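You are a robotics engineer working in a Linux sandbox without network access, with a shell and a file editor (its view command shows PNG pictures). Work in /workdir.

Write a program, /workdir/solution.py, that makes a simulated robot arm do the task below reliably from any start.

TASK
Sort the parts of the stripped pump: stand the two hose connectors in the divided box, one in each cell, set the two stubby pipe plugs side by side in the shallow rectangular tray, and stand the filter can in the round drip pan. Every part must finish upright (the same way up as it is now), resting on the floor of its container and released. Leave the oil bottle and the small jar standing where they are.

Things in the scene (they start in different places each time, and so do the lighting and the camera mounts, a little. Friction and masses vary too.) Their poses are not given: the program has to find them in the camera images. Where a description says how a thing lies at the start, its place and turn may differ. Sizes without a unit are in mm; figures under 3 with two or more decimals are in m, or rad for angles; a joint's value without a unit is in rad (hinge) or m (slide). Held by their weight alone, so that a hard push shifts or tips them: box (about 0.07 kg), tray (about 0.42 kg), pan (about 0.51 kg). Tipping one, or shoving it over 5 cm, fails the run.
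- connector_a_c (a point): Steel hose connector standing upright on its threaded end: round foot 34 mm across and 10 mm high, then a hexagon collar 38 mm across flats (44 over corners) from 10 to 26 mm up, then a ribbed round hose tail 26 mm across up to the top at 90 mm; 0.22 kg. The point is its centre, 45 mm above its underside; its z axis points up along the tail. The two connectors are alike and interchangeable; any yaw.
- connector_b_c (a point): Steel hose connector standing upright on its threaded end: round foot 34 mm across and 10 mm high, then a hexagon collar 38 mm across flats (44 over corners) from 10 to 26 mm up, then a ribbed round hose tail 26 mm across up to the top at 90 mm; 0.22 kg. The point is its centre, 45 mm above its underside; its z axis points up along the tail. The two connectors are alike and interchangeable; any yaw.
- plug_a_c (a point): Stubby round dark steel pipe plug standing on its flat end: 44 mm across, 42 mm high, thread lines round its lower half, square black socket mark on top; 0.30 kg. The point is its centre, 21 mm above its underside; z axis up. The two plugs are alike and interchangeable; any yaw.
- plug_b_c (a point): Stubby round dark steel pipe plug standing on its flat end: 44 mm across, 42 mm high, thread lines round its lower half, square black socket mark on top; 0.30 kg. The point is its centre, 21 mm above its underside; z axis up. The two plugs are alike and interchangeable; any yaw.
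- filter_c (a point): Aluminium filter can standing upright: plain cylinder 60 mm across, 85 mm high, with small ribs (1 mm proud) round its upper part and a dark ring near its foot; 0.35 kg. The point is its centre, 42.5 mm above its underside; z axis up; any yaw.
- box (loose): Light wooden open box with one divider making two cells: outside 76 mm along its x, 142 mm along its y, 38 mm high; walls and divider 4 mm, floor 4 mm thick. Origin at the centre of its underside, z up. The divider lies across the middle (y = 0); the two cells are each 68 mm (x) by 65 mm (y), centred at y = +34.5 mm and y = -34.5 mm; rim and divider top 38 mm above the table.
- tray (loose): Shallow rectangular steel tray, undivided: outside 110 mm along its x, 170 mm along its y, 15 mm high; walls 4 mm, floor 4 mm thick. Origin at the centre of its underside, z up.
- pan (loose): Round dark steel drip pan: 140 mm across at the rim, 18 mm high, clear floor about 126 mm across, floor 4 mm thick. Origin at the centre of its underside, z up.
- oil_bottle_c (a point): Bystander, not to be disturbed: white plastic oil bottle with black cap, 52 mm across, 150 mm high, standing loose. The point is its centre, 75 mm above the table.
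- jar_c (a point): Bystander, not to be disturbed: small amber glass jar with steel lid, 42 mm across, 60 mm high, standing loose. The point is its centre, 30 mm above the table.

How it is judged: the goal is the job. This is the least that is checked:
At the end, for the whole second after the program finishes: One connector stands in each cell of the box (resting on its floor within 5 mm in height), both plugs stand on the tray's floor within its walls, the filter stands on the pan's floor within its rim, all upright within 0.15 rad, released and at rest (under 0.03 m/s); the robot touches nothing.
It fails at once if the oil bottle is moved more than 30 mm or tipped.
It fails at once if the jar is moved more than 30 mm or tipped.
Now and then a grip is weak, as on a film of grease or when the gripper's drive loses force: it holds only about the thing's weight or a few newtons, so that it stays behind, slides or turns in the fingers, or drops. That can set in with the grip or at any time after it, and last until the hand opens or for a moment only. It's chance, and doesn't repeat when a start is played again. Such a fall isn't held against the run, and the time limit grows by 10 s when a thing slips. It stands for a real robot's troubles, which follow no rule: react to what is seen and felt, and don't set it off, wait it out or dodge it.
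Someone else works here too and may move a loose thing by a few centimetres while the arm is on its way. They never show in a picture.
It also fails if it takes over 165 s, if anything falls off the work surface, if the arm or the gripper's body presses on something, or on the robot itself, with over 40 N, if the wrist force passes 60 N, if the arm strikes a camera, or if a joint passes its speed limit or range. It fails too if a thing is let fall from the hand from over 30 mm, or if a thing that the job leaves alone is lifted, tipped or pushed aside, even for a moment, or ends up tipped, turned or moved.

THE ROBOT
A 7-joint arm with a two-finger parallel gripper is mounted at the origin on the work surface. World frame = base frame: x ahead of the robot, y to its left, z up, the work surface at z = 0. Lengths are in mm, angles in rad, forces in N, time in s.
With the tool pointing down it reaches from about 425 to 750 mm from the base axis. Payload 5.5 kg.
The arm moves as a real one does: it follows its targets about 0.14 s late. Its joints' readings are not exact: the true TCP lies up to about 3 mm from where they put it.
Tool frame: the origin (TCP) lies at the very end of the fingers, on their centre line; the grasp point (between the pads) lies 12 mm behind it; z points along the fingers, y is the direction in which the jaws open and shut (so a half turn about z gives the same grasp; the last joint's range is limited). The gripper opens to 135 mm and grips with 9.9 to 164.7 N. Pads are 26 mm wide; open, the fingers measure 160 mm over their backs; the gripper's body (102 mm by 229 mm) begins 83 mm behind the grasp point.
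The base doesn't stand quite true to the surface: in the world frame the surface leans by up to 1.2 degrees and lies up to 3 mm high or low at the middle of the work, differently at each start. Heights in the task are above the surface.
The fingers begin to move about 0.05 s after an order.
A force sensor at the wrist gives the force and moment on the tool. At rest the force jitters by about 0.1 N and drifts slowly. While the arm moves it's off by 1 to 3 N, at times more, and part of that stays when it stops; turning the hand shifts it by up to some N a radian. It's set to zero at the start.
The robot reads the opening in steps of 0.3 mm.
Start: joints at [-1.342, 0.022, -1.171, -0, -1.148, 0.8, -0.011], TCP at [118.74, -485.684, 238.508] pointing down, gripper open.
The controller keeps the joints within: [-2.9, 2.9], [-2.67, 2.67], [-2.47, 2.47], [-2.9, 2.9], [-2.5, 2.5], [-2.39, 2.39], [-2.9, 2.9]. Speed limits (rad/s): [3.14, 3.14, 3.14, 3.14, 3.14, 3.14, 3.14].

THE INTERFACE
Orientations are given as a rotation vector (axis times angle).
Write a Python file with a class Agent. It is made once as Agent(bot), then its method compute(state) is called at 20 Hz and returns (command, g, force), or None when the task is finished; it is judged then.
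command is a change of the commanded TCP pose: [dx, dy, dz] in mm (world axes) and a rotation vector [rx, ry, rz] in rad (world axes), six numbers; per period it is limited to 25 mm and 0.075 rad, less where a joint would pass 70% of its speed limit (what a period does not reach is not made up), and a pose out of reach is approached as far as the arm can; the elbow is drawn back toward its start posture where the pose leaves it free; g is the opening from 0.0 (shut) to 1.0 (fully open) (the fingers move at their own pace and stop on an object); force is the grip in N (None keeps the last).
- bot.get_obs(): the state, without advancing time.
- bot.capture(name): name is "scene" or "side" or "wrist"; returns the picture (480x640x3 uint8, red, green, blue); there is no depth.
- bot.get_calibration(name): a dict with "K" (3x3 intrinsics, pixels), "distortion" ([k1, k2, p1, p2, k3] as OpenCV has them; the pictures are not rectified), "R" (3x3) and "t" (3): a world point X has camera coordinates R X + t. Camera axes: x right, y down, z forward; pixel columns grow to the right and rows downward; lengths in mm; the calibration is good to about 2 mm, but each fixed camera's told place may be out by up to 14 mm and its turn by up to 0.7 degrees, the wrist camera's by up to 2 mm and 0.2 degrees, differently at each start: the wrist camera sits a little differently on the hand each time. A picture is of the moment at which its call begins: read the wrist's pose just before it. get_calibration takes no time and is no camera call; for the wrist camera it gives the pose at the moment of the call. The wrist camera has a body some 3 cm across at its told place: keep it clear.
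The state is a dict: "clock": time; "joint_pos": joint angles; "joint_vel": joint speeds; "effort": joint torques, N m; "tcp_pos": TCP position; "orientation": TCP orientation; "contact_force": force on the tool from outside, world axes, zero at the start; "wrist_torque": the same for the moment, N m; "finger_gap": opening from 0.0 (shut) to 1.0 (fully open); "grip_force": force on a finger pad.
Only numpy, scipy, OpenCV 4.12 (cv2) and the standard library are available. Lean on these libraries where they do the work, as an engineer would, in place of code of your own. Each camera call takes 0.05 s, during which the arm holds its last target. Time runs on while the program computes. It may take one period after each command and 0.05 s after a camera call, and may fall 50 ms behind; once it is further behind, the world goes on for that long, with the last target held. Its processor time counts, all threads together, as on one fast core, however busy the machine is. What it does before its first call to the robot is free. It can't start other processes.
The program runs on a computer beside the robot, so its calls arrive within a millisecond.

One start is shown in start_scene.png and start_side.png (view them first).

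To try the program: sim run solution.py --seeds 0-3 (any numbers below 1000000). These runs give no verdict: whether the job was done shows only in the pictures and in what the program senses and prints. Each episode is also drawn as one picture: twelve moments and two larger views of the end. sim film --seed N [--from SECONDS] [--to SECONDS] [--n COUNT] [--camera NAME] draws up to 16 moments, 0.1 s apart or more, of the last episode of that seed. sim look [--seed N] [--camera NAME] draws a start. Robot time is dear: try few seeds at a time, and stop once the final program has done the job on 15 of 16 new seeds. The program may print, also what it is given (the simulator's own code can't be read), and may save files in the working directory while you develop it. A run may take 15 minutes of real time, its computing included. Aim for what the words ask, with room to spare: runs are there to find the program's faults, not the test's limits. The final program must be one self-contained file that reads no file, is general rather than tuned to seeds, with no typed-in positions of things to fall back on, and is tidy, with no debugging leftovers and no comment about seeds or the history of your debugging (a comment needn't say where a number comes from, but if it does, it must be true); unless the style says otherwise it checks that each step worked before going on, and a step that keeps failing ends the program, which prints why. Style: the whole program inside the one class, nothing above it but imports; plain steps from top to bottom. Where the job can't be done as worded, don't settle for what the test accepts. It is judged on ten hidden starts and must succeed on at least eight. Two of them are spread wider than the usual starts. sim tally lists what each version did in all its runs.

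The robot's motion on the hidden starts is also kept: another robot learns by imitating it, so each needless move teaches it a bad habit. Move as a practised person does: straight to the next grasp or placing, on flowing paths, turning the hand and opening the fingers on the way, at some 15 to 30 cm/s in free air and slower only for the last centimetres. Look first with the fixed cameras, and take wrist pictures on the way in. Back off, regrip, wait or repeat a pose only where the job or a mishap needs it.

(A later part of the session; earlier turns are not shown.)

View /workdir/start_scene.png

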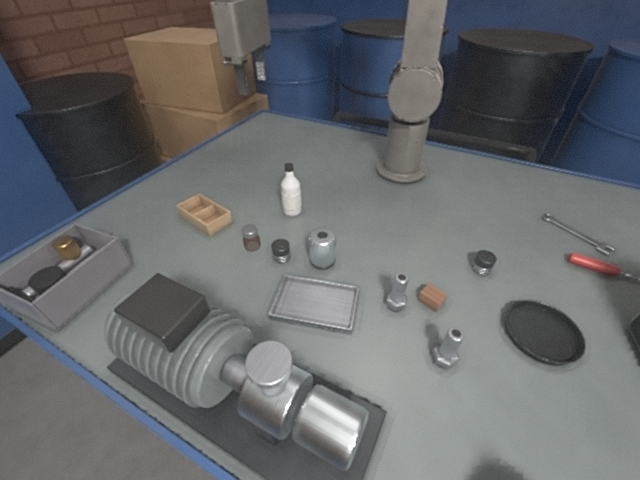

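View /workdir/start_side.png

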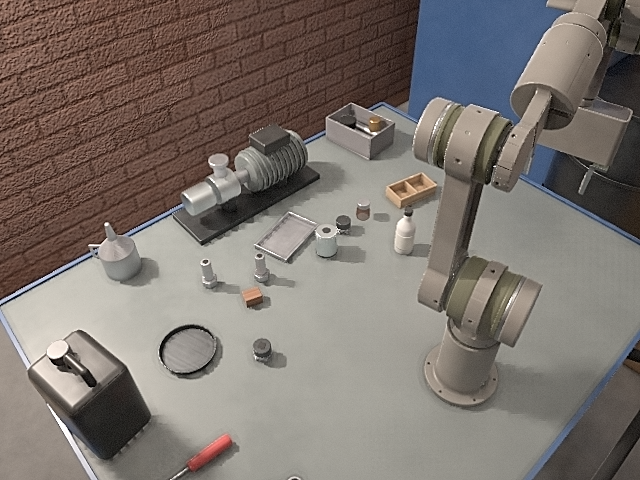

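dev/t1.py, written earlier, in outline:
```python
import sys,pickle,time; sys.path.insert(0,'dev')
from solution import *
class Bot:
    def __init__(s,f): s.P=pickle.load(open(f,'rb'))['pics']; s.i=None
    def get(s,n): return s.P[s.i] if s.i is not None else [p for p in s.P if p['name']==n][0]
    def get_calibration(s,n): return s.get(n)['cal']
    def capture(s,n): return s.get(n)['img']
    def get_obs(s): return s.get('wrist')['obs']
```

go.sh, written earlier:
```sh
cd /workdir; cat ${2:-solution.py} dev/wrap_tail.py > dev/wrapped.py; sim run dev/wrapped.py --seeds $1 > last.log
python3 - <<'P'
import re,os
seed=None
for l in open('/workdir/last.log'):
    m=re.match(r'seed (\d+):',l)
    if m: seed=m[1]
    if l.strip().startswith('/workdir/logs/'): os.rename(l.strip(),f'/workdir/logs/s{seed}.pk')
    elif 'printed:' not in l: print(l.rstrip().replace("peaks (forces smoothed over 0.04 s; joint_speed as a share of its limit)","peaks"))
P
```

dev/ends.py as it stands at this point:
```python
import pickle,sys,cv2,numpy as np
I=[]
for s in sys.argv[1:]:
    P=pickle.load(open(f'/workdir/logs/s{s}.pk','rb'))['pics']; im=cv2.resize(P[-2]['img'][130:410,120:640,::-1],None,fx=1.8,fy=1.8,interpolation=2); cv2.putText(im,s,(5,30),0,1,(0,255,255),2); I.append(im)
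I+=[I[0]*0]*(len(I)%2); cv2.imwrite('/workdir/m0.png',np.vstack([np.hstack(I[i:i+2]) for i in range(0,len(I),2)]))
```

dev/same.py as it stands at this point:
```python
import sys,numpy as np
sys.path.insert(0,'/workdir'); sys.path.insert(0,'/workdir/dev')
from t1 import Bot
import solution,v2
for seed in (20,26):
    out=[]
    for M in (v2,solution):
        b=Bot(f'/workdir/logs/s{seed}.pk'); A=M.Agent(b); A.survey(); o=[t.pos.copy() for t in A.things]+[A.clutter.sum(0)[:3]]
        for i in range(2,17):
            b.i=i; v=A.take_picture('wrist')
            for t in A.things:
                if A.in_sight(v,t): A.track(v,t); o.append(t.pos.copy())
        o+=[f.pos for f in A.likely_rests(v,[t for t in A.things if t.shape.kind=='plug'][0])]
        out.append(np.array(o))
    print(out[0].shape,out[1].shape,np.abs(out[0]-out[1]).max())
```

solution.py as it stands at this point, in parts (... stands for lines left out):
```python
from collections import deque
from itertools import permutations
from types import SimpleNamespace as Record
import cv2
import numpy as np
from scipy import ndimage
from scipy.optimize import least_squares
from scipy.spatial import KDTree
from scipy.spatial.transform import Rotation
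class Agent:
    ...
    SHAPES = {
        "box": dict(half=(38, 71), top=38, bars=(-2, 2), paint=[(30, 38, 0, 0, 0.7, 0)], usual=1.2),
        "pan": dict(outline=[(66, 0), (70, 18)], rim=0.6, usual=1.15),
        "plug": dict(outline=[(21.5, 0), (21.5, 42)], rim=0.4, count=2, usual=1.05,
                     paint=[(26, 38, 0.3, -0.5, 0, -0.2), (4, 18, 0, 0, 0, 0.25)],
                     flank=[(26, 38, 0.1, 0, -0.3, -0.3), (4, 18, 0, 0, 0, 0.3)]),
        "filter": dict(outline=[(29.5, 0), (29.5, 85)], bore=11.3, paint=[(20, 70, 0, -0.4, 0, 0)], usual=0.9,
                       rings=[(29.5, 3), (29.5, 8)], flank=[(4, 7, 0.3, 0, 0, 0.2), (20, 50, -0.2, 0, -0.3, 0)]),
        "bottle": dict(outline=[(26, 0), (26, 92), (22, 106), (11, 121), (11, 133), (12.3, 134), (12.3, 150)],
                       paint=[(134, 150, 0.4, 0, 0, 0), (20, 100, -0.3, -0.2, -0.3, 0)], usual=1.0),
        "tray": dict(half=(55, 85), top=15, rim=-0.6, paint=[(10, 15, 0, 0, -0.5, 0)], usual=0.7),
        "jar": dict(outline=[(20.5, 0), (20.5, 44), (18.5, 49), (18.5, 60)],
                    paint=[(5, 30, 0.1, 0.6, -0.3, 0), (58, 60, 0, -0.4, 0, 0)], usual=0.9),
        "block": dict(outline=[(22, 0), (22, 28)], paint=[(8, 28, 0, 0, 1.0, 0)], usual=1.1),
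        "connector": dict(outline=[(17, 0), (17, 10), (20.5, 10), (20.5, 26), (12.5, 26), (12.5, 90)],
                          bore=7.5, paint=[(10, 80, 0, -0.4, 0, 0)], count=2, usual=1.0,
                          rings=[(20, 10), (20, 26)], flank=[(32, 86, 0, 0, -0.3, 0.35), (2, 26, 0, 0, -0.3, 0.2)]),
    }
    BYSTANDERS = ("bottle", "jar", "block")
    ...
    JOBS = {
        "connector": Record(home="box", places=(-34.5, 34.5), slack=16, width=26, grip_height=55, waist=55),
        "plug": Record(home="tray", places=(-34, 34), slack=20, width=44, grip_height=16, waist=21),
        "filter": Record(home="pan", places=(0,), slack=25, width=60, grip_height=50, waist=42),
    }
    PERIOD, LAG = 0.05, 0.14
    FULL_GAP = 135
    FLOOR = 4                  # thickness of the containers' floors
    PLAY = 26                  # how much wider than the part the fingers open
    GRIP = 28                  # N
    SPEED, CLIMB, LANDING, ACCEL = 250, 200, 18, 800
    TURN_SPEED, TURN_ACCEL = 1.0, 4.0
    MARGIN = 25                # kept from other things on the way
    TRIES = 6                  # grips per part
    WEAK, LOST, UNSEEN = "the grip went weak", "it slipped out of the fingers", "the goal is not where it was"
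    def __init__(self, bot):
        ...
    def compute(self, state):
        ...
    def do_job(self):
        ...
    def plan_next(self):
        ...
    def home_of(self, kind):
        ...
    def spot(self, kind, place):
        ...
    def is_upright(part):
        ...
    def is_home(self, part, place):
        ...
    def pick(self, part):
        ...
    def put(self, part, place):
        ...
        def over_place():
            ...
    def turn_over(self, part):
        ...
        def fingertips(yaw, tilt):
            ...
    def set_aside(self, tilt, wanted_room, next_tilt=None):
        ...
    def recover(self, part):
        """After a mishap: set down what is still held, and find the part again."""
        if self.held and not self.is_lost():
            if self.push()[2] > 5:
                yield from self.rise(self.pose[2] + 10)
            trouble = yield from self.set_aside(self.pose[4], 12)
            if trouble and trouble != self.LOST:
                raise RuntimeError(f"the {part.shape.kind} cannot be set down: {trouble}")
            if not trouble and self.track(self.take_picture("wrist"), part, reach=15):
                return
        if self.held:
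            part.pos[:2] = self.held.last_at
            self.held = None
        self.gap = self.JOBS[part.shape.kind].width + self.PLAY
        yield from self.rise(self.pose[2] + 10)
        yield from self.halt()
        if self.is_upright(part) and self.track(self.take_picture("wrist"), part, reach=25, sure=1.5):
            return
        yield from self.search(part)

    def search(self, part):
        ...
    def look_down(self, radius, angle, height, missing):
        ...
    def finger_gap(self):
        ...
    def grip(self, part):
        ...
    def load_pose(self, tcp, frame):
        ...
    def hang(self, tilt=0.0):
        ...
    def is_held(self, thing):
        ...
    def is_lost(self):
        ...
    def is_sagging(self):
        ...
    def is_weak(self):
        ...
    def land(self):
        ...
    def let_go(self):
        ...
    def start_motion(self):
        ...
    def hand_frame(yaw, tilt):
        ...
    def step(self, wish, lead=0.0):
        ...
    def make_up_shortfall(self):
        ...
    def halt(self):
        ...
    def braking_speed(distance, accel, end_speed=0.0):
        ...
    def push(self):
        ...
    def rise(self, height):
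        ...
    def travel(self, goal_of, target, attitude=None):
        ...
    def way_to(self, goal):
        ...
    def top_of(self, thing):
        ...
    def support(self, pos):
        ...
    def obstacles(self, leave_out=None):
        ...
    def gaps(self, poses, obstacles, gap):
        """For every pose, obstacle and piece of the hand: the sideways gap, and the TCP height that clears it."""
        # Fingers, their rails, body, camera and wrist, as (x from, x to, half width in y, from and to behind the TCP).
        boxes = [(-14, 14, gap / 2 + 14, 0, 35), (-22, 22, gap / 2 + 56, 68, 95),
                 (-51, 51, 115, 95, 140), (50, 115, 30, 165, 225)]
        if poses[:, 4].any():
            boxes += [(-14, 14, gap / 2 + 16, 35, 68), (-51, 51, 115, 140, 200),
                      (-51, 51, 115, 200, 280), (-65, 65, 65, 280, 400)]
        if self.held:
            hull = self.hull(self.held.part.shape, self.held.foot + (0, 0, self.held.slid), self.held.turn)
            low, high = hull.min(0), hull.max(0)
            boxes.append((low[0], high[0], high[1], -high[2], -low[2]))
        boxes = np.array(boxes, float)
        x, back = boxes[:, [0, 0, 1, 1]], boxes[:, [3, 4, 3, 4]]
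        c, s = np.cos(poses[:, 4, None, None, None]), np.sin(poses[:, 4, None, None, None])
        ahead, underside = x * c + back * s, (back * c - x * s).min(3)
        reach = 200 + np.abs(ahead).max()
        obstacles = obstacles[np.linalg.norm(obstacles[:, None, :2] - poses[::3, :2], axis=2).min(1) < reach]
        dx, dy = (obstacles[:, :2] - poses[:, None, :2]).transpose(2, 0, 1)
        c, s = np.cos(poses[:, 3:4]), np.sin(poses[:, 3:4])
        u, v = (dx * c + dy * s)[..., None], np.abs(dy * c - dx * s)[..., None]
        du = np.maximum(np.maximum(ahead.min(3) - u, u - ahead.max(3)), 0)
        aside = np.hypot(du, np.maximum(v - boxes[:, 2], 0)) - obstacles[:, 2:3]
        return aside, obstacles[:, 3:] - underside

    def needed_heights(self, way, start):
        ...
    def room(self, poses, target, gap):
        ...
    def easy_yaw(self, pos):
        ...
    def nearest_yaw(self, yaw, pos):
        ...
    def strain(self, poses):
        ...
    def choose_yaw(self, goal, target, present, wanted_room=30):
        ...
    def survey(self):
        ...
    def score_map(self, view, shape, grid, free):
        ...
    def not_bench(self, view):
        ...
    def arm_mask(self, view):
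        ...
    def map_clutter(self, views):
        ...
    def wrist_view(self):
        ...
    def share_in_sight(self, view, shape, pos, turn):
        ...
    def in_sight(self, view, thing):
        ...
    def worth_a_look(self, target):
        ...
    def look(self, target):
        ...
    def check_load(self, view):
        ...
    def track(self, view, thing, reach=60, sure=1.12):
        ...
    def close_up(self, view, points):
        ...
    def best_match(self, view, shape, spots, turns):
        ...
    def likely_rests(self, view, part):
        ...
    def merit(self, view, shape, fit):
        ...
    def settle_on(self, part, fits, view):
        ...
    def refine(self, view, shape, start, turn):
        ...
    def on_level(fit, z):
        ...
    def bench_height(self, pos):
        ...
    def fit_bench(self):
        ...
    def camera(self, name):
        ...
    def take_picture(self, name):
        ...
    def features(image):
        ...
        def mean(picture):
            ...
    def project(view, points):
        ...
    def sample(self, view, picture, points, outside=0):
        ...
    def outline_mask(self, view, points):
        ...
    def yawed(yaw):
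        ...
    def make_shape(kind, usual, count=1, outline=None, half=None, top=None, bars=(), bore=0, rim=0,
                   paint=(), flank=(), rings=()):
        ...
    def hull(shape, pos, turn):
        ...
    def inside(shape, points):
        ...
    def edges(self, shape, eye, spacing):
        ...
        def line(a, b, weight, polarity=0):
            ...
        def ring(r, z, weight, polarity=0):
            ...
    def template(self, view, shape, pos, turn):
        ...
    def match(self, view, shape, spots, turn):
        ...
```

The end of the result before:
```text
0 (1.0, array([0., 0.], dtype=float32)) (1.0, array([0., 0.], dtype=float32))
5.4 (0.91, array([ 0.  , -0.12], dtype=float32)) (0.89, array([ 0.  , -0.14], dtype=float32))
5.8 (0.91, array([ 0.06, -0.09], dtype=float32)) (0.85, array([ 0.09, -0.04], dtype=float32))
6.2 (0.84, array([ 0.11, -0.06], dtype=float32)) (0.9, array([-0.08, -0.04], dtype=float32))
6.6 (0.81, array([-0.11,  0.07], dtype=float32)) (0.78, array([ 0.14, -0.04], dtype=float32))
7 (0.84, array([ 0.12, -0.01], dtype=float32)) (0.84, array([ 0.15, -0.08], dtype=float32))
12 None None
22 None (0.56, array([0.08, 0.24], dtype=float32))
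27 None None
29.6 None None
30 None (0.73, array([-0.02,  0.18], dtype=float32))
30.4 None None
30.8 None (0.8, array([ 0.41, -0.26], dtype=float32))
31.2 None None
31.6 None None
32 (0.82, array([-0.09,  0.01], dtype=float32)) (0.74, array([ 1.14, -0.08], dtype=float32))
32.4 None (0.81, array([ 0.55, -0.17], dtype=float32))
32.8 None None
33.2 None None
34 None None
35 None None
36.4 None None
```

```bash
cd /workdir && python3 - <<'E'
import glob,os,cv2,numpy as np
T=[0,5.4,5.8,6.2,6.6,7,12,22,27,29.6,30,30.4,30.8,31.2,31.6,32,32.4,32.8,33.2,34,35,36.4]
P=sorted(glob.glob('pics/part_*_1015.png'),key=os.path.getmtime)[-len(T):]; C=[]
for t,p in zip(T,P):
    im=cv2.imread(p,0).astype(float); o=[]
    for k in (0,1):
        c=im[190:206,600*k+302:600*k+318]; w=np.clip((0.62*np.median(c[:, [0,1,-2,-1]])-c),0,25); y,x=np.mgrid[:16,:16]
        o.append(np.round([(w*x).sum()/w.sum(),(w*y).sum()/w.sum()],2)); C.append(cv2.resize(im[180:220,600*k+290:600*k+330],None,fx=4,fy=4,interpolation=0))
    print(t,*o)
cv2.imwrite('m.png',np.vstack([np.hstack(C[i:i+11]) for i in range(0,44,11)]))
E
```

View /workdir/m.png

```text
0 [ 6.76 10.51] [ 6.76 10.51]
5.4 [ 6.73 10.51] [ 6.67 10.44]
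5.8 [6.16 9.79] [ 6.74 10.5 ]
6.2 [ 6.71 10.44] [ 6.63 10.52]
6.6 [ 6.52 10.35] [6.76 9.6 ]
7 [ 6.72 10.28] [6.68 9.07]
12 [6.95 8.61] [6.97 8.55]
22 [ 6.67 10.51] [ 6.66 10.5 ]
27 [6.76 9.44] [ 6.67 10.09]
29.6 [nan nan] [ 7.85 11.45]
30 [ 7.1  10.78] [ 6.76 10.68]
30.4 [6.91 8.4 ] [7.   8.35]
30.8 [7.   8.36] [7.17 8.33]
31.2 [7.19 8.72] [7.7  9.03]
31.6 [7.67 9.11] [7.74 9.12]
32 [6.79 8.81] [8.33 7.89]
32.4 [7.21 8.41] [7.25 8.39]
32.8 [ 7.12 10.28] [ 7.13 10.59]
33.2 [3.84 3.3 ] [ 7.76 11.68]
34 [ 7.01 10.28] [ 7.   10.11]
35 [ 6.99 10.08] [ 7.   10.06]
36.4 [ 6.97 10.11] [ 6.97 10.12]
<stdin>:8: RuntimeWarning: invalid value encountered in scalar divide
[ WARN:0@0.327] global loadsave.cpp:1063 imwrite_ Unsupported depth image for selected encoder is fallbacked to CV_8U.
```

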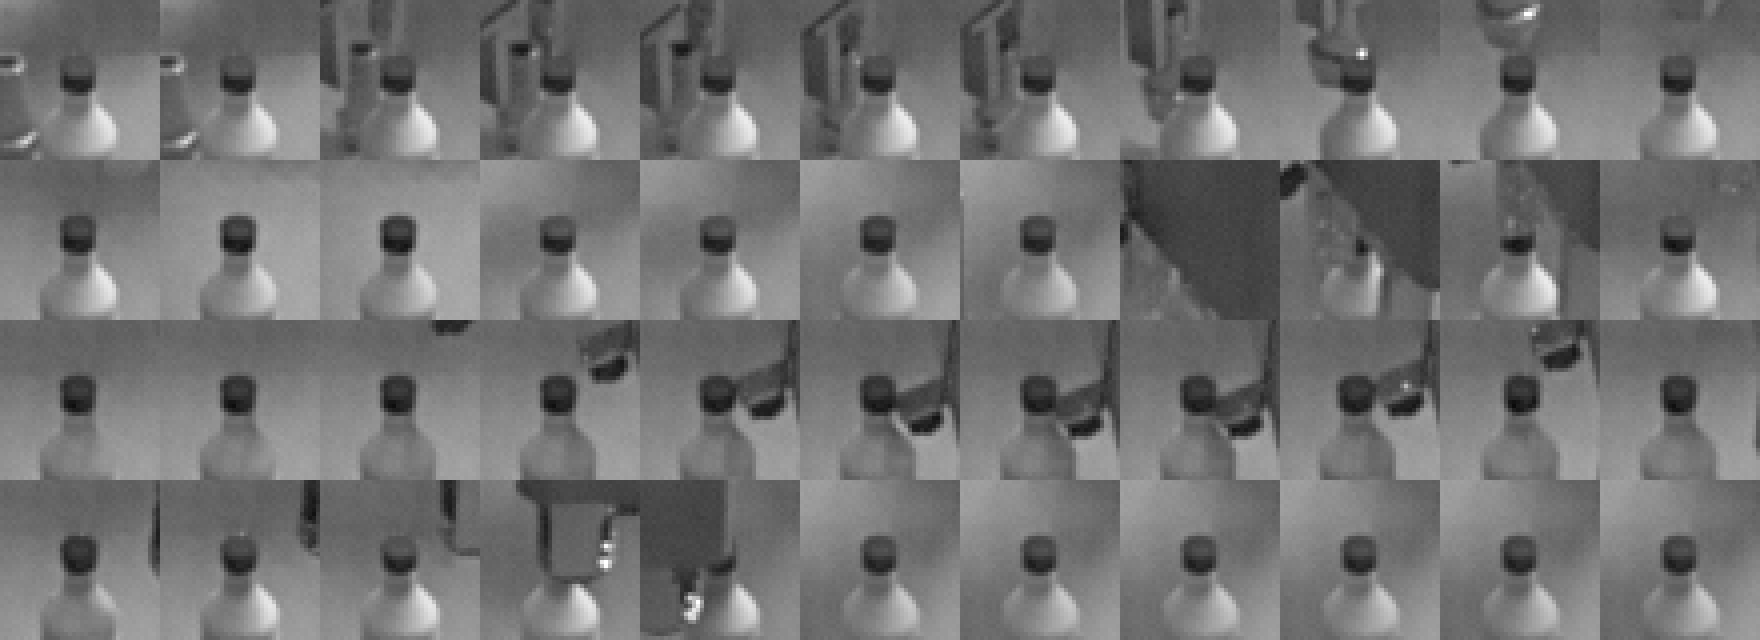

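```bash
cd /workdir && sim film --seed 1015 --from 30.6 --to 32.8 --n 12 --camera side; cp $(ls -t pics/part_*_1015.png | head -1) m1.png; bash dev/go.sh 1015; sim tally | tail -2; python3 dev/show.py n 1015 26 40 | cut -c1-170; python3 dev/show.py n 1015 | grep bottle; python3 dev/show.py s 1015 27.5 32.5 | awk 'NR%2'
```

View /workdir/m1.png

```text
picture: /workdir/pics/part_54_1015.png
seed 1015: ran (34.63 s, 2.17 s of it while the program computed)
  peaks: {'wrist_N': 21.91, 'joint_speed': 0.41}; upsets: ['connector_a was moved 29 mm at 4.1 s']
    All five parts are put away after 33.2 s.
seed 1015 drawn, picture: /workdir/pics/film_104_1015.png
1 run
version 19, solution.py as it stands: 16 runs, on seeds 1000-1015; peak wrist force 31 N, highest fall 0 mm, largest shift of a thing to be left alone 1 mm
version 20, dev/wrapped.py: 1 runs, on seeds 1015; peak wrist force 22 N, highest fall 0 mm, largest shift of a thing to be left alone 1 mm
26.32 TOUCH None lowered 5.2
26.88 track 29 plug True [0.9, 1.0, 0.63, 602.87, -0.45, 7.88]
26.88 TRAVEL plug [432.  45.  16.] []
27.43 track 30 plug True [0.64, 0.87, 0.61, 432.68, 46.56, 1.23]
27.52 track 30 bottle True [0.85, 1.0, 0.54, 469.11, -27.21, -1.65]
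27.57 track 30 block True [0.98, 0.92, 0.24, 473.33, -186.37, -1.49]
27.62 track 30 tray True [0.83, 0.49, 0.41, 606.35, -34.95, 5.97]
27.82 track 31 plug True [0.94, 1.0, 0.74, 432.68, 46.1, 1.21]
27.93 track 31 jar True [1.02, 0.89, 0.45, 520.53, 206.44, 1.01]
28.23 track 32 plug True [1.01, 1.0, 0.66, 432.6, 45.8, 1.59]
28.32 track 32 jar True [1.14, 0.96, 0.53, 522.03, 206.32, 2.22]
28.62 track 33 plug True [1.02, 1.0, 0.58, 433.67, 44.95, -0.36]
29.12 ARRIVED None room 0.0 q7 1.18 plane [1.7, 1.64, 1.01]
29.43 TRAVEL tray [612. -69.  30.] []
31.02 track 34 tray True [0.94, 0.51, 0.42, 605.93, -35.87, 6.48]
31.12 track 34 bottle True [0.92, 1.0, 0.55, 468.56, -26.79, -1.74]
31.43 track 35 tray True [1.37, 0.68, 0.61, 606.5, -36.07, 6.13]
31.52 track 35 block False None
31.57 track 35 bottle True [0.9, 1.0, 0.41, 468.85, -25.26, 2.18]
31.82 track 36 tray True [1.43, 0.69, 0.62, 606.75, -36.13, 5.97]
32.08 ARRIVED None room 0.0 q7 0.97 plane [1.86, 1.63, 1.01]
32.58 TOUCH None lowered 5.6
33.12 track 37 plug True [0.81, 1.0, 0.59, 613.5, -69.85, 7.09]
('box', array([591.9, 353.1,   6.1]), None)
('pan', array([ 575. , -395.6,   -1.6]), None)
('plug', array([613.7, -70.1,   6.2]), None)
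('plug', array([603.3,  -0.6,   6.8]), None)
('filter', array([ 575.8, -394.2,    2.4]), None)
('bottle', array([468.2, -25.6,   0.2]), None)
('tray', array([607.3, -36.6,   2.5]), None)
('jar', array([521.6, 206. ,   3.4]), None)
('block', array([ 473.3, -186.2,   -1.3]), None)
('connector', array([596. , 318.7,   9.8]), None)
('connector', array([590.1, 383.9,  10.3]), None)
5.03 track 5 bottle True [0.97, 1.0, 0.41, 470.65, -27.99, -3.91]
6.78 track 6 bottle True [1.01, 1.0, 0.5, 470.17, -28.7, -4.42]
27.52 track 30 bottle True [0.85, 1.0, 0.54, 469.11, -27.21, -1.65]
31.12 track 34 bottle True [0.92, 1.0, 0.55, 468.56, -26.79, -1.74]
31.57 track 35 bottle True [0.9, 1.0, 0.41, 468.85, -25.26, 2.18]
('bottle', array([468.2, -25.6,   0.2]), None)
27.52 [552.7  12.  164.9] [534.8  17.1 173.4] [2.41, 0.0] [-0.7  2.2  0.2] 70.0 0.0 25
27.62 [546.5  14.3 173.8] [514.6  22.9 174.3] [2.33, 0.0] [ 2.3  1.6 -0.1] 70.0 0.0 35
27.73 [529.3  18.2 177.5] [490.6  29.8 174.5] [2.25, 0.0] [ 0.3  0.1 -1.1] 70.0 0.0 3
27.82 [508.4  24.1 178.7] [458.9  38.7 174.6] [2.14, 0.0] [ 1.  -0.1  0.5] 70.0 0.0 36
27.98 [475.2  33.6 179.5] [445.9  42.3 166.9] [2.1, 0.0] [1.4 0.4 0.7] 70.0 0.0 2
28.07 [457.2  38.6 177.1] [438.4  44.4 149.2] [2.07, 0.0] [-1.   0.6  1.8] 70.0 0.0 3
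28.18 [445.1  42.  167. ] [434.7  45.4 129.2] [2.06, 0.0] [-0.1  0.5  0.5] 70.0 0.0 3
28.32 [434.7  44.5 139.4] [432.9  45.5  99.2] [2.05, 0.0] [ 0.4 -0.3 -1.2] 70.0 0.0 22
28.43 [430.1  44.7 120.5] [432.8  45.5  79.2] [2.05, 0.0] [-1.1 -0.2  0.1] 70.0 0.0 3
28.52 [429.9  44.8 101.1] [432.8  45.5  60. ] [2.05, 0.0] [-0.2  0.1  0.2] 70.0 0.0 3
28.62 [431.   44.9  83.5] [433.5  45.1  37.6] [2.05, 0.0] [-0.4 -0.4  2. ] 70.0 0.0 37
28.77 [432.3  45.1  57.5] [433.5  45.1  28.2] [2.05, 0.0] [-0.2  0.1  1.1] 70.0 0.0 3
28.88 [433.6  45.2  42.1] [433.6  45.1  22. ] [2.05, 0.0] [-0.   0.4 -0.3] 70.0 0.0 3
28.98 [433.4  45.2  30.9] [433.6  45.1  18.5] [2.05, 0.0] [ 0.2  1.1 -1.6] 70.0 0.0 4
29.07 [433.2  45.2  23.8] [433.6  45.1  17. ] [2.05, 0.0] [ 0.1 -0.1 -0.1] 70.0 0.0 4
29.18 [433.3  45.2  20. ] [433.6  45.1  17.8] [2.05, 0.0] [ 0.2  0.4 -0. ] 70.0 0.0 1
29.27 [433.4  45.2  18.7] [433.6  45.1  18.6] [2.05, 0.0] [ 0.2  0.6 -0.1] 57.5 0.0 1
29.38 [433.6  45.2  18.6] [433.6  45.1  19. ] [2.05, 0.0] [-1.8 -1.  -2.8] 43.6 27.9 1
29.48 [433.7  45.2  18.6] [433.6  45.1  26.8] [2.05, 0.0] [-0.2  0.1 -2.6] 43.6 27.9 5
29.57 [433.7  45.2  18.6] [434.6  44.5  44.6] [2.05, 0.0] [-0.1  0.  -4.7] 43.6 27.9 5
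29.68 [433.4  45.2  26.1] [435.8  43.7  64.6] [2.05, 0.0] [ 0.5 -0.6 -6.2] 43.6 27.9 4
29.77 [433.7  44.9  45. ] [438.3  42.1  84.6] [2.05, 0.0] [-0.3  0.7 -3.4] 43.6 27.9 5
29.88 [436.8  43.9  65.3] [440.5  40.7 104.6] [2.05, 0.0] [-0.8  0.1 -4.1] 43.6 27.9 5
29.98 [439.4  42.5  85.3] [442.5  39.4 124.6] [2.05, 0.0] [-0.1  1.4 -3.4] 43.6 27.9 5
30.07 [441.7  41.2 105.3] [445.1  37.7 144.6] [2.05, 0.0] [ 0.1  0.5 -3.2] 43.6 27.9 5
30.18 [444.4  39.7 126.4] [448.2  35.7 163.7] [2.05, 0.0] [-0.4  0.7 -2.9] 43.6 27.9 5
30.27 [447.9  38.1 148.5] [453.1  32.6 177.5] [2.05, 0.0] [ 0.1 -0.6 -1.1] 43.6 27.9 6
30.38 [451.8  35.8 166.8] [457.6  29.7 186.2] [2.05, 0.0] [-0.6  1.2 -1.8] 43.6 27.9 6
30.48 [455.9  32.7 179.7] [461.2  27.4 190.8] [2.05, 0.0] [ 0.6  0.5 -3. ] 43.6 27.9 5
30.57 [458.5  30.  187.5] [471.4  20.9 192.7] [2.05, 0.0] [ 0.3  1.5 -3.1] 43.6 27.9 5
30.68 [462.1  25.8 191.3] [490.4   8.7 193.3] [2.05, 0.0] [-2.8  1.9 -3.9] 43.6 27.9 5
30.77 [475.3  17.7 193.3] [511.4  -4.8 193.4] [2.05, 0.0] [-0.9  0.3 -3.9] 43.6 27.9 6
30.88 [494.    6.  194.1] [532.5 -18.3 190.9] [2.05, 0.0] [ 0.5  1.3 -4.4] 43.6 27.9 5
30.98 [514.6  -7.  193.8] [553.5 -31.7 179.9] [2.05, 0.0] [-0.5  1.2 -2. ] 43.6 27.9 5
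31.12 [547.2 -27.6 183.1] [582.7 -51.1 149.9] [2.05, 0.0] [ 1.2  0.7 -2.8] 43.6 27.9 24
31.23 [565.6 -40.2 167.9] [595.7 -59.7 131.6] [2.05, 0.0] [ 0.8 -0.6 -1.4] 43.6 27.9 3
31.32 [579.6 -51.5 147.8] [604.2 -65.3 115.1] [2.05, 0.0] [ 1.4 -0.3 -4.6] 43.6 27.9 3
31.43 [590.5 -59.6 129.8] [610.9 -69.6  89.3] [2.05, 0.0] [ 0.7  0.1 -3.1] 43.6 27.9 53
31.57 [607.1 -67.6 107.8] [611.7 -70.1  74.1] [2.05, 0.0] [ 1.7 -0.1 -2.3] 43.6 27.9 22
31.68 [611.  -69.8  91.1] [611.9 -70.2  58.3] [2.05, 0.0] [ 0.6 -0.  -3.1] 43.6 27.9 4
31.77 [611.8 -70.5  73.3] [612.  -70.3  46.2] [2.05, 0.0] [-0.9 -0.1 -3.5] 43.6 27.9 4
31.93 [611.8 -70.7  50.8] [612.2 -70.3  34. ] [2.05, 0.0] [ 0.1  0.7 -5. ] 43.6 27.9 4
32.02 [611.9 -70.8  41.2] [612.2 -70.3  30.2] [2.05, 0.0] [-0.9  0.7 -4.4] 43.6 27.9 3
32.12 [612.  -70.8  34.6] [612.2 -70.3  28.4] [2.05, 0.0] [ 0.5  1.4 -4.4] 43.6 27.9 1
32.23 [612.1 -70.9  31. ] [612.2 -70.3  26.6] [2.05, 0.0] [ 0.1  0.5 -4. ] 43.6 27.9 1
32.33 [612.2 -70.9  28.9] [612.2 -70.3  24.8] [2.05, 0.0] [ 0.2  0.3 -3.4] 43.6 27.9 1
32.42 [612.3 -70.9  27. ] [612.2 -70.3  23. ] [2.05, 0.0] [ 0.4  0.2 -3.5] 43.6 27.9 1
```

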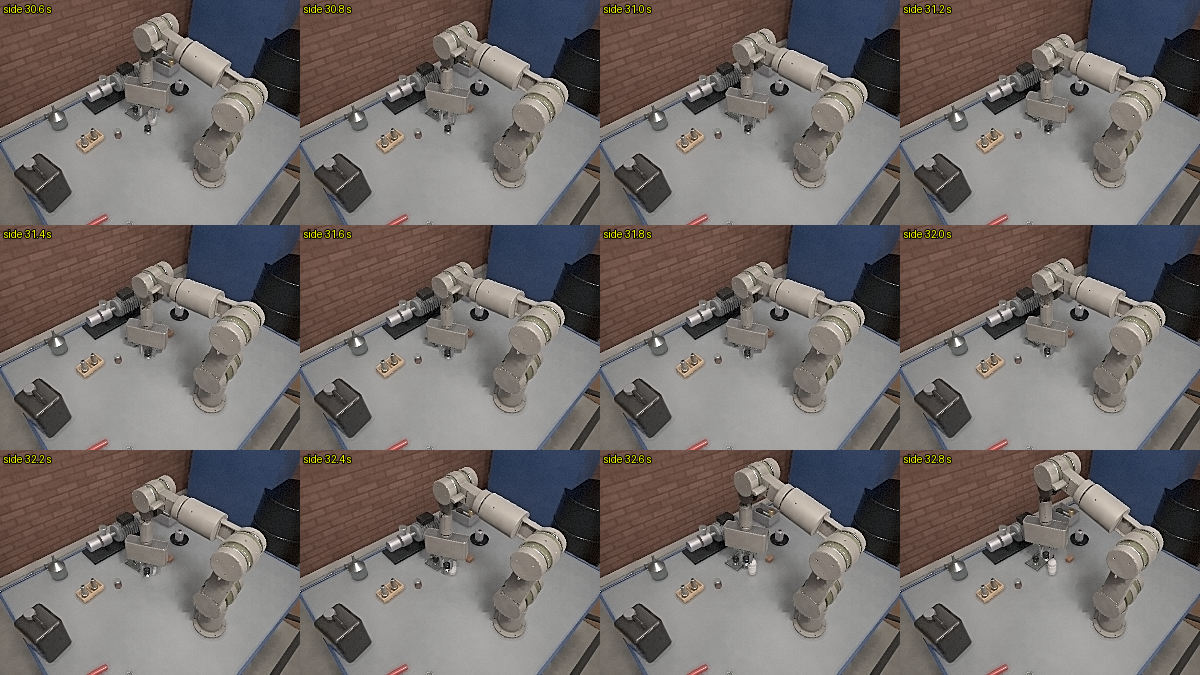

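```bash
cd /workdir && python3 - <<'E'
import pickle,numpy as np
from scipy.spatial.transform import Rotation as R
L=pickle.load(open('logs/s1015.pk','rb'))
for i in (30,33):
    p=L['pics'][i]; c=p['cal']; eye=-np.array(c['R']).T@c['t']; F=R.from_rotvec(p['obs']['orientation']).as_matrix()
    print(eye.round(),(eye-p['obs']['tcp_pos'])@F,F.round(2))
E
sim film --seed 1015 --from 28.6 --to 29.3 --n 2; cp $(ls -t pics/part_*_1015.png | head -1) m1.png
python3 - <<'E'
import subprocess,cv2,numpy as np
F=[]
for t in [0,26,27.9,28.1,28.3,28.5,28.7,28.9,29.1,29.3,29.5,29.7,29.9,30.1,30.3,30.5,32,34]:
    p=subprocess.run(f'sim film --seed 1015 --from {t} --to {t+.1} --n 2',shell=True,capture_output=True,text=True).stdout.split()[-1]
    im=cv2.imread(p); g=cv2.imread(p,0).astype(float); o=[]
    for k in (0,1):
        c=g[190:206,600*k+302:600*k+318]; w=np.clip((0.62*np.median(c[:, [0,1,-2,-1]])-c),0,25); y,x=np.mgrid[:16,:16]
        o.append(np.round([(w*x).sum()/w.sum(),(w*y).sum()/w.sum()],2))
    print(t,*o)
    c=cv2.resize(im[140:260,270:390],None,fx=2.6,fy=2.6,interpolation=2); cv2.putText(c,str(t),(5,22),0,.7,(0,255,255),2); F.append(c)
cv2.imwrite('m.png',np.vstack([np.hstack(F[i:i+6]) for i in range(0,18,6)]))
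E
```

View /workdir/m.png

```text
[484.  60. 347.] [  91.13532219   -6.03868284 -195.19411059] [[-0.8  0.6  0. ]
 [ 0.6  0.8 -0. ]
 [-0.   0.  -1. ]]
[384. 123. 279.] [  91.13666101   -6.04182717 -195.19052434] [[-0.46  0.89 -0.  ]
 [ 0.89  0.46 -0.  ]
 [-0.   -0.   -1.  ]]
picture: /workdir/pics/part_55_1015.png
0 [ 6.76 10.51] [ 6.76 10.51]
26 [0.76 4.76] [0.75 5.76]
27.9 [ 6.8  10.69] [ 6.86 10.35]
28.1 [6.91 8.43] [6.99 8.34]
28.3 [6.99 8.35] [6.99 8.36]
28.5 [7.   8.36] [7.08 8.36]
28.7 [7.28 8.21] [7.61 7.94]
28.9 [7.41 8.61] [7.87 8.99]
29.1 [7.7  8.97] [7.61 9.05]
29.3 [7.47 9.03] [7.95 9.18]
29.5 [7.64 9.13] [7.7  9.08]
29.7 [7.64 8.81] [8.86 7.77]
29.9 [8.65 7.62] [7.98 8.34]
30.1 [7.42 8.38] [7.4  8.43]
30.3 [7.26 8.43] [7.29 8.47]
30.5 [7.16 9.89] [ 7.17 10.45]
32 [ 7.07 10.13] [ 7.07 10.13]
34 [ 7.07 10.3 ] [ 7.07 10.3 ]
```

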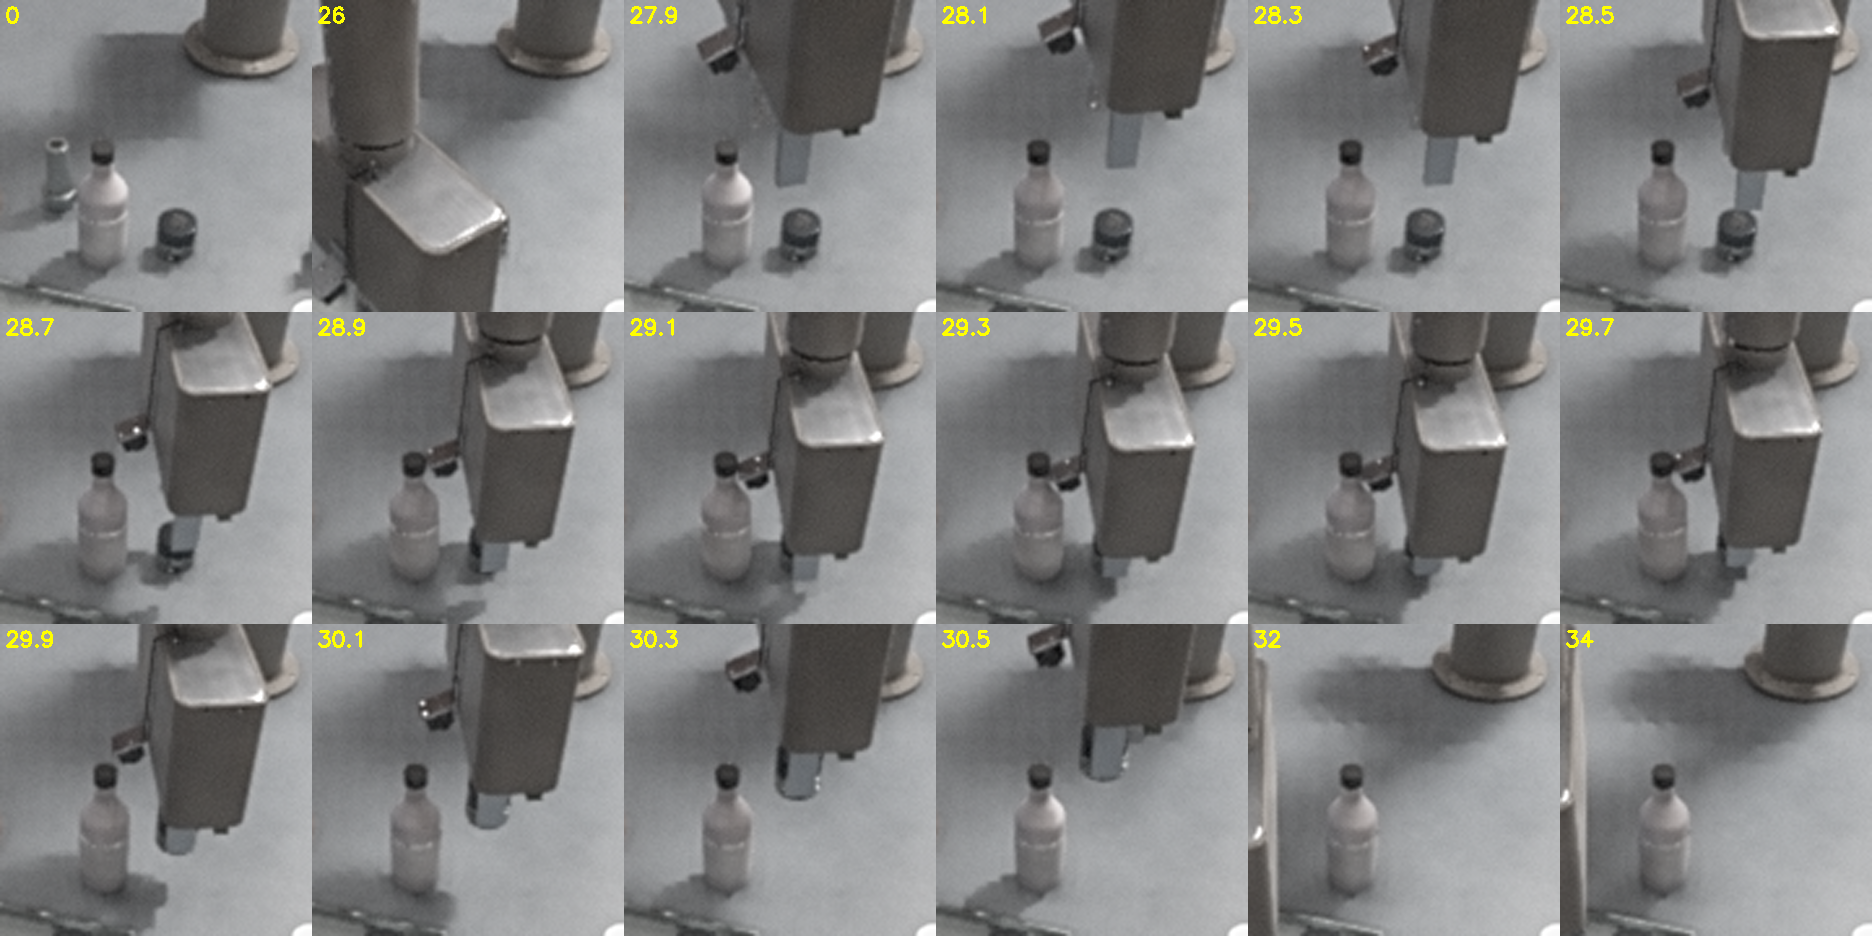

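```bash
cd /workdir && cat > dev/hand.py <<'E'
import pickle,sys,numpy as np,cv2
from scipy.spatial.transform import Rotation as R
I=[]
for s in sys.argv[1:]:
    L=pickle.load(open(f'logs/s{s}.pk','rb'))
    for p in L['pics'][-2:]:
        c=p['cal']; o=p['obs']; F=R.from_rotvec(o['orientation']).as_matrix()
        pr=lambda q:cv2.projectPoints(o['tcp_pos']+np.array(q,float).reshape(-1,3)@F.T,cv2.Rodrigues(np.array(c['R']))[0],np.array(c['t']),np.array(c['K']),np.array(c['distortion']))[0][:,0]
        u=pr([0,0,-130])[0]; W=90; z=380/(2*W)
        im=cv2.resize(cv2.getRectSubPix(p['img'][...,::-1].copy(),(2*W,2*W),tuple(map(float,u))),(380,380),interpolation=2)
        f=lambda q:tuple(((pr(q)[0]-u+W)*z).astype(int))
        cv2.circle(im,f([91,-6,-195]),4,(0,0,255),-1); cv2.circle(im,f([-91,6,-195]),4,(255,0,0),-1); cv2.circle(im,f([0,0,0]),3,(0,255,0),-1)
        C=[(51,115),(-51,115),(-51,-115),(51,-115)]
        for i in range(4): cv2.line(im,f([*C[i],-95]),f([*C[i-1],-95]),(0,255,255),1)
        cv2.putText(im,s,(5,22),0,.7,(0,255,255),2); I.append(im)
I+=[I[0]*0]*(-len(I)%4)
cv2.imwrite('m.png',np.vstack([np.hstack(I[i:i+4]) for i in range(0,len(I),4)]))
E
python3 dev/hand.py 25 28 30 31 5 1015 23 27
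```

View /workdir/m.png

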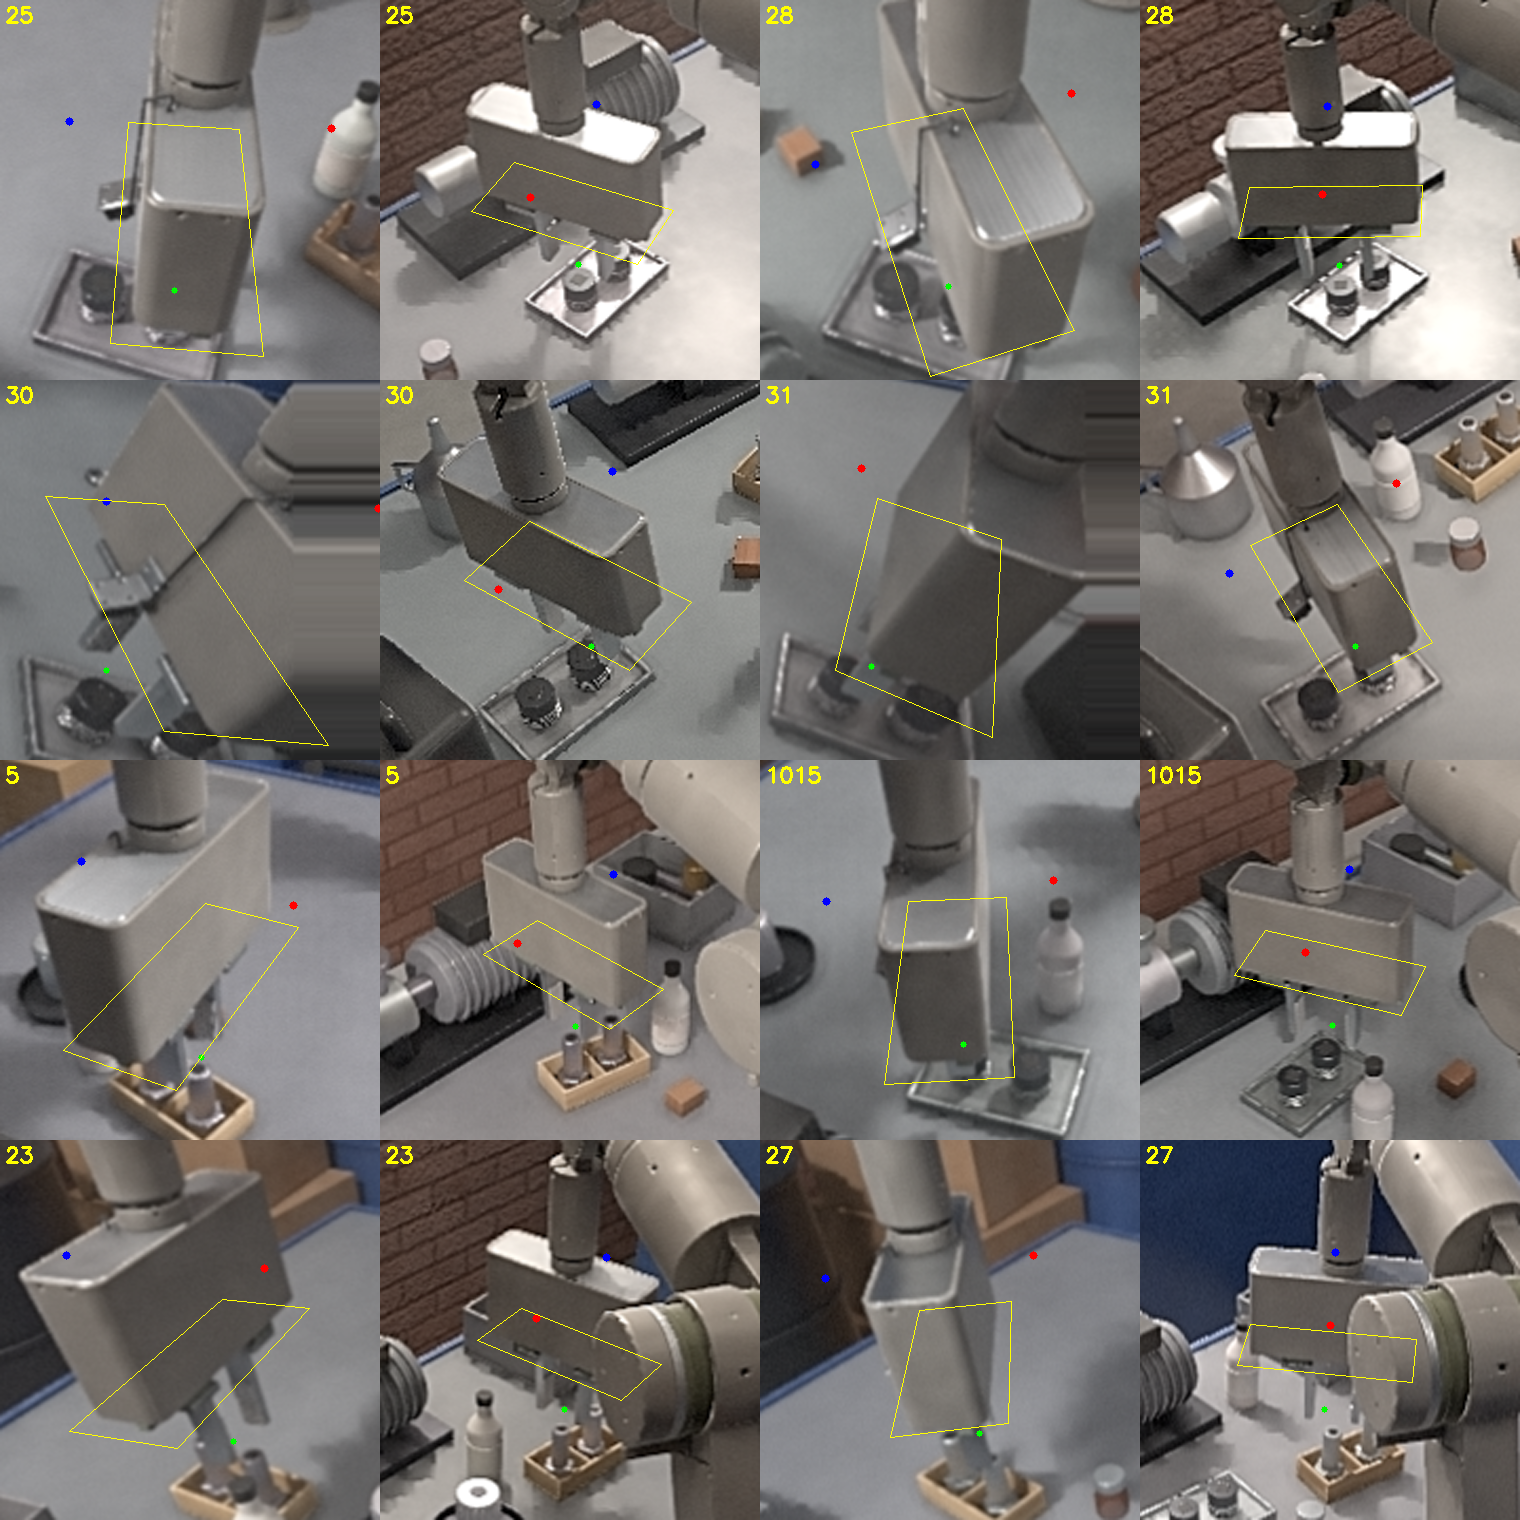

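```bash
cd /workdir && python3 - <<'E'
s=open('dev/hand.py').read()
a=s.index("        cv2.circle(im,f([91"); b=s.index("        cv2.putText")
s=s[:a]+'''        for (x0,x1,y,b0,b1),col in (((-70,-35,24,88,130),(0,0,255)),((-36,36,115,95,96),(0,255,255))):
            V=[(x,yy,-b) for x in(x0,x1) for yy in(-y,y) for b in(b0,b1)]
            for i in range(8):
                for j in (1,2,4):
                    if i^j>i: cv2.line(im,f(V[i]),f(V[i^j]),col,1)
'''+s[b:]
s=s.replace("u=pr([0,0,-130])[0]; W=90","u=pr([-30,0,-110])[0]; W=60")
open('dev/hand.py','w').write(s)
E
python3 dev/hand.py 25 28 30 31 26 24 22 29
```

View /workdir/m.png

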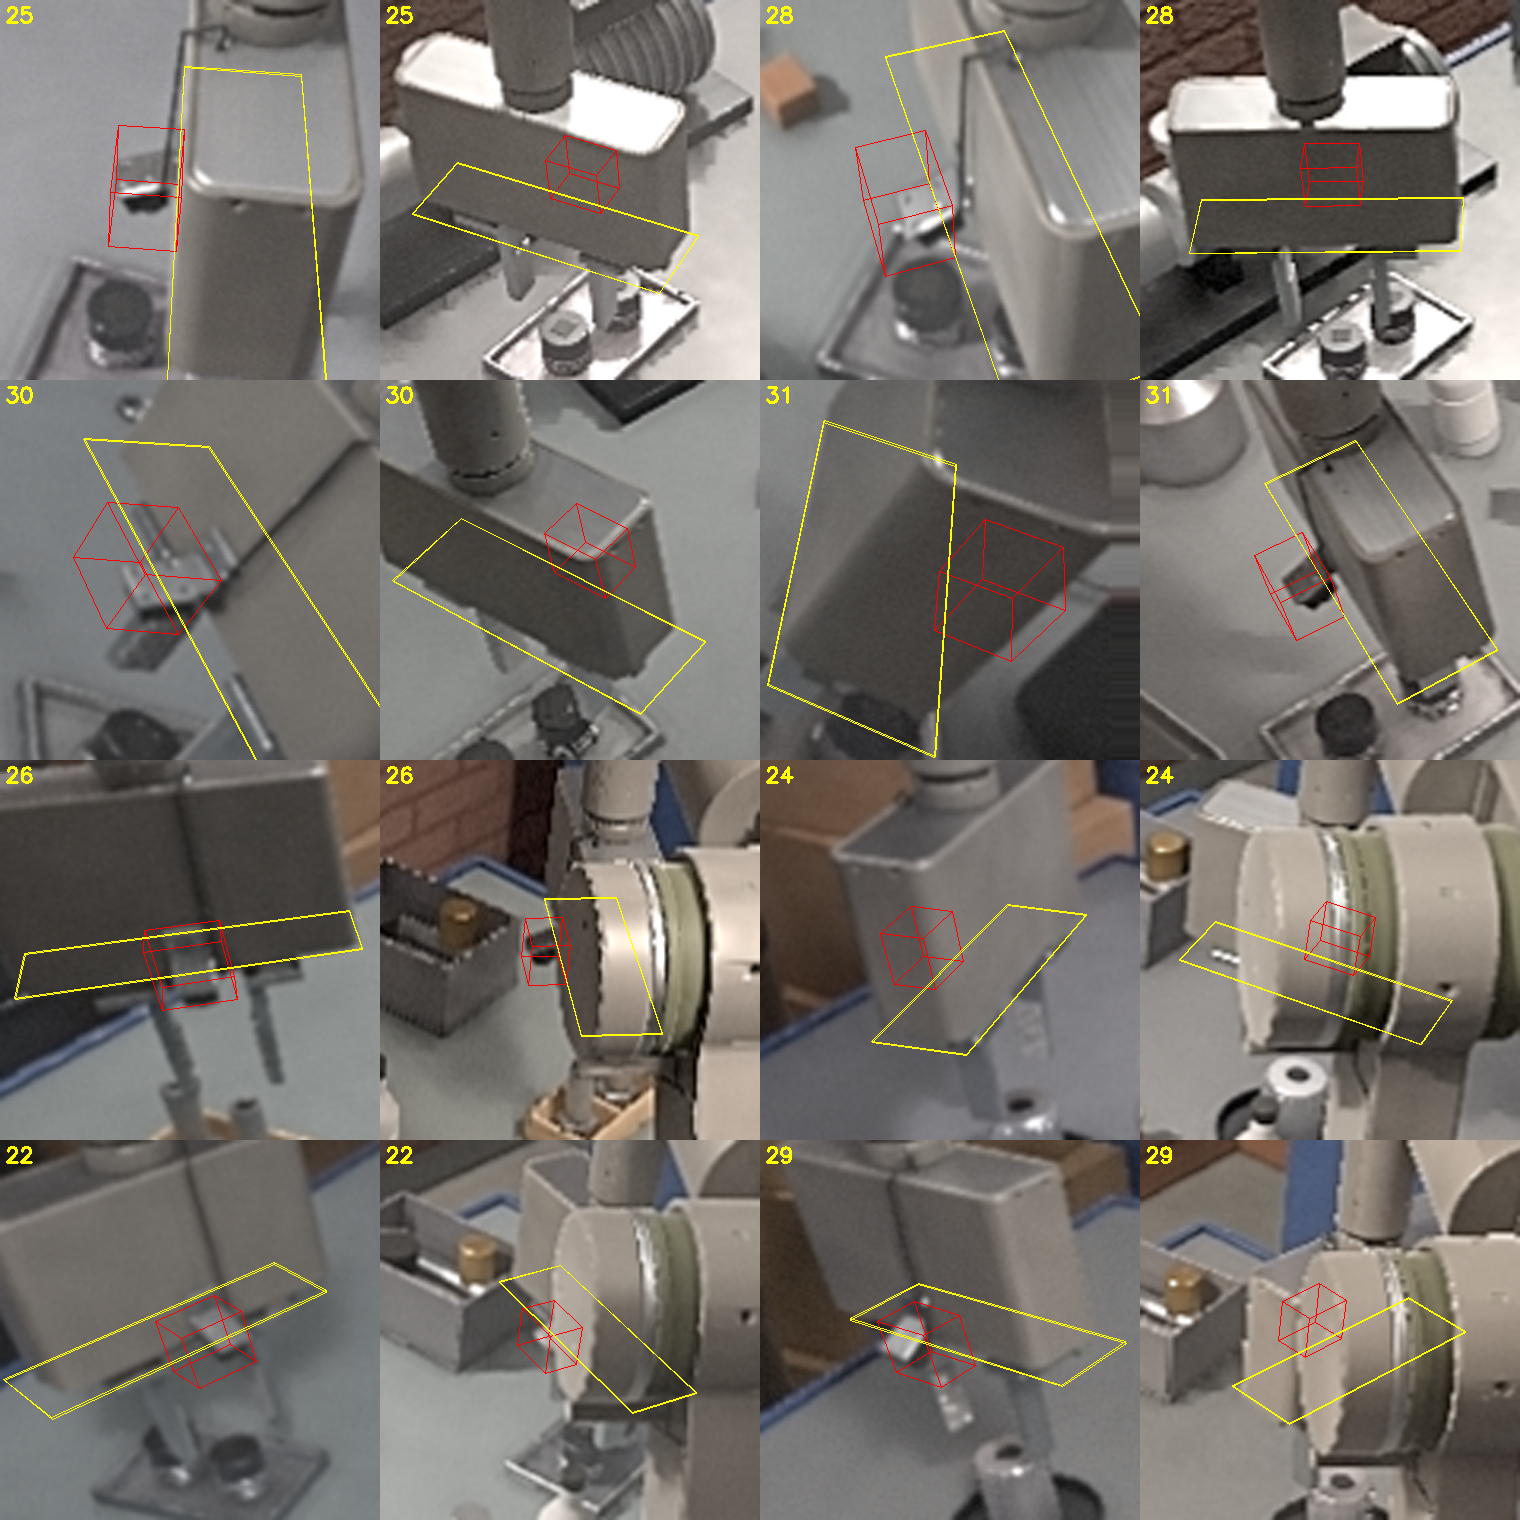

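```bash
cd /workdir && python3 - <<'E'
exec(open('dev/ed.py').read())
between("        # Fingers, their rails","        if self.held:\n            hull",'''        # Fingers, their rails, body, the housing on its side and the camera; for a leaning hand also its upper
        # parts. Each as (x from, x to, half width in y, from and to behind the TCP).
        boxes = [(-14, 14, gap / 2 + 14, 0, 35), (-22, 22, gap / 2 + 56, 68, 95), (-48, 40, 115, 95, 140),
                 (-72, -40, 35, 90, 135), (50, 115, 30, 165, 225)]
        if poses[:, 4].any():
            boxes += [(-14, 14, gap / 2 + 16, 35, 68), (-51, 51, 115, 140, 200),
                      (-51, 51, 115, 200, 280), (-65, 65, 65, 280, 400)]
''')
save()
E
cat > dev/rooms.py <<'E'
import sys,numpy as np
sys.path.insert(0,'/workdir'); sys.path.insert(0,'/workdir/dev')
from t1 import Bot
import solution as M
def one(s):
    A=M.Agent(Bot(f'data/start{s:02d}.pk')); A.survey(); A.wrist_zero=3.14; o=[]
    for t in A.things: t.seen_at=1
    for t in A.things:
        j=A.JOBS.get(t.shape.kind)
        if not j: continue
        for tag,g,tg in [('pick',t.pos+(0,0,j.grip_height),t)]+[('put',A.spot(t.shape.kind,p)+(0,0,j.grip_height),A.home_of(t.shape.kind)) for p in j.places]:
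            A.gap=j.width+A.PLAY; r=[]
            for y0 in (-2,-1,0,1,2):
                y=A.choose_yaw(g,tg,A.easy_yaw(g)+y0); y=A.choose_yaw(g,tg,y,16); r.append(A.room(np.r_[g,y,0][None],tg,A.gap)[0])
            o.append((round(min(r),1),round(max(r),1),s,t.shape.kind,tag))
    return o
from multiprocessing import Pool
O=sorted(sum(Pool(4).map(one,range(40)),[]))
for o in O[:14]: print(*o)
E
OMP_NUM_THREADS=1 python3 dev/rooms.py
```

```text
-3.9 1.4 22 plug pick
-3.0 0.5 21 plug pick
0.6 1.1 0 plug put
0.6 1.1 0 plug put
0.6 2.8 35 plug pick
5.3 5.7 18 plug pick
6.6 6.8 25 plug pick
6.8 6.8 30 plug put
6.8 6.8 30 plug put
6.9 7.0 0 plug pick
6.9 7.1 10 connector pick
9.5 10.0 1 plug pick
10.2 12.9 37 connector pick
10.4 10.7 34 plug put
```

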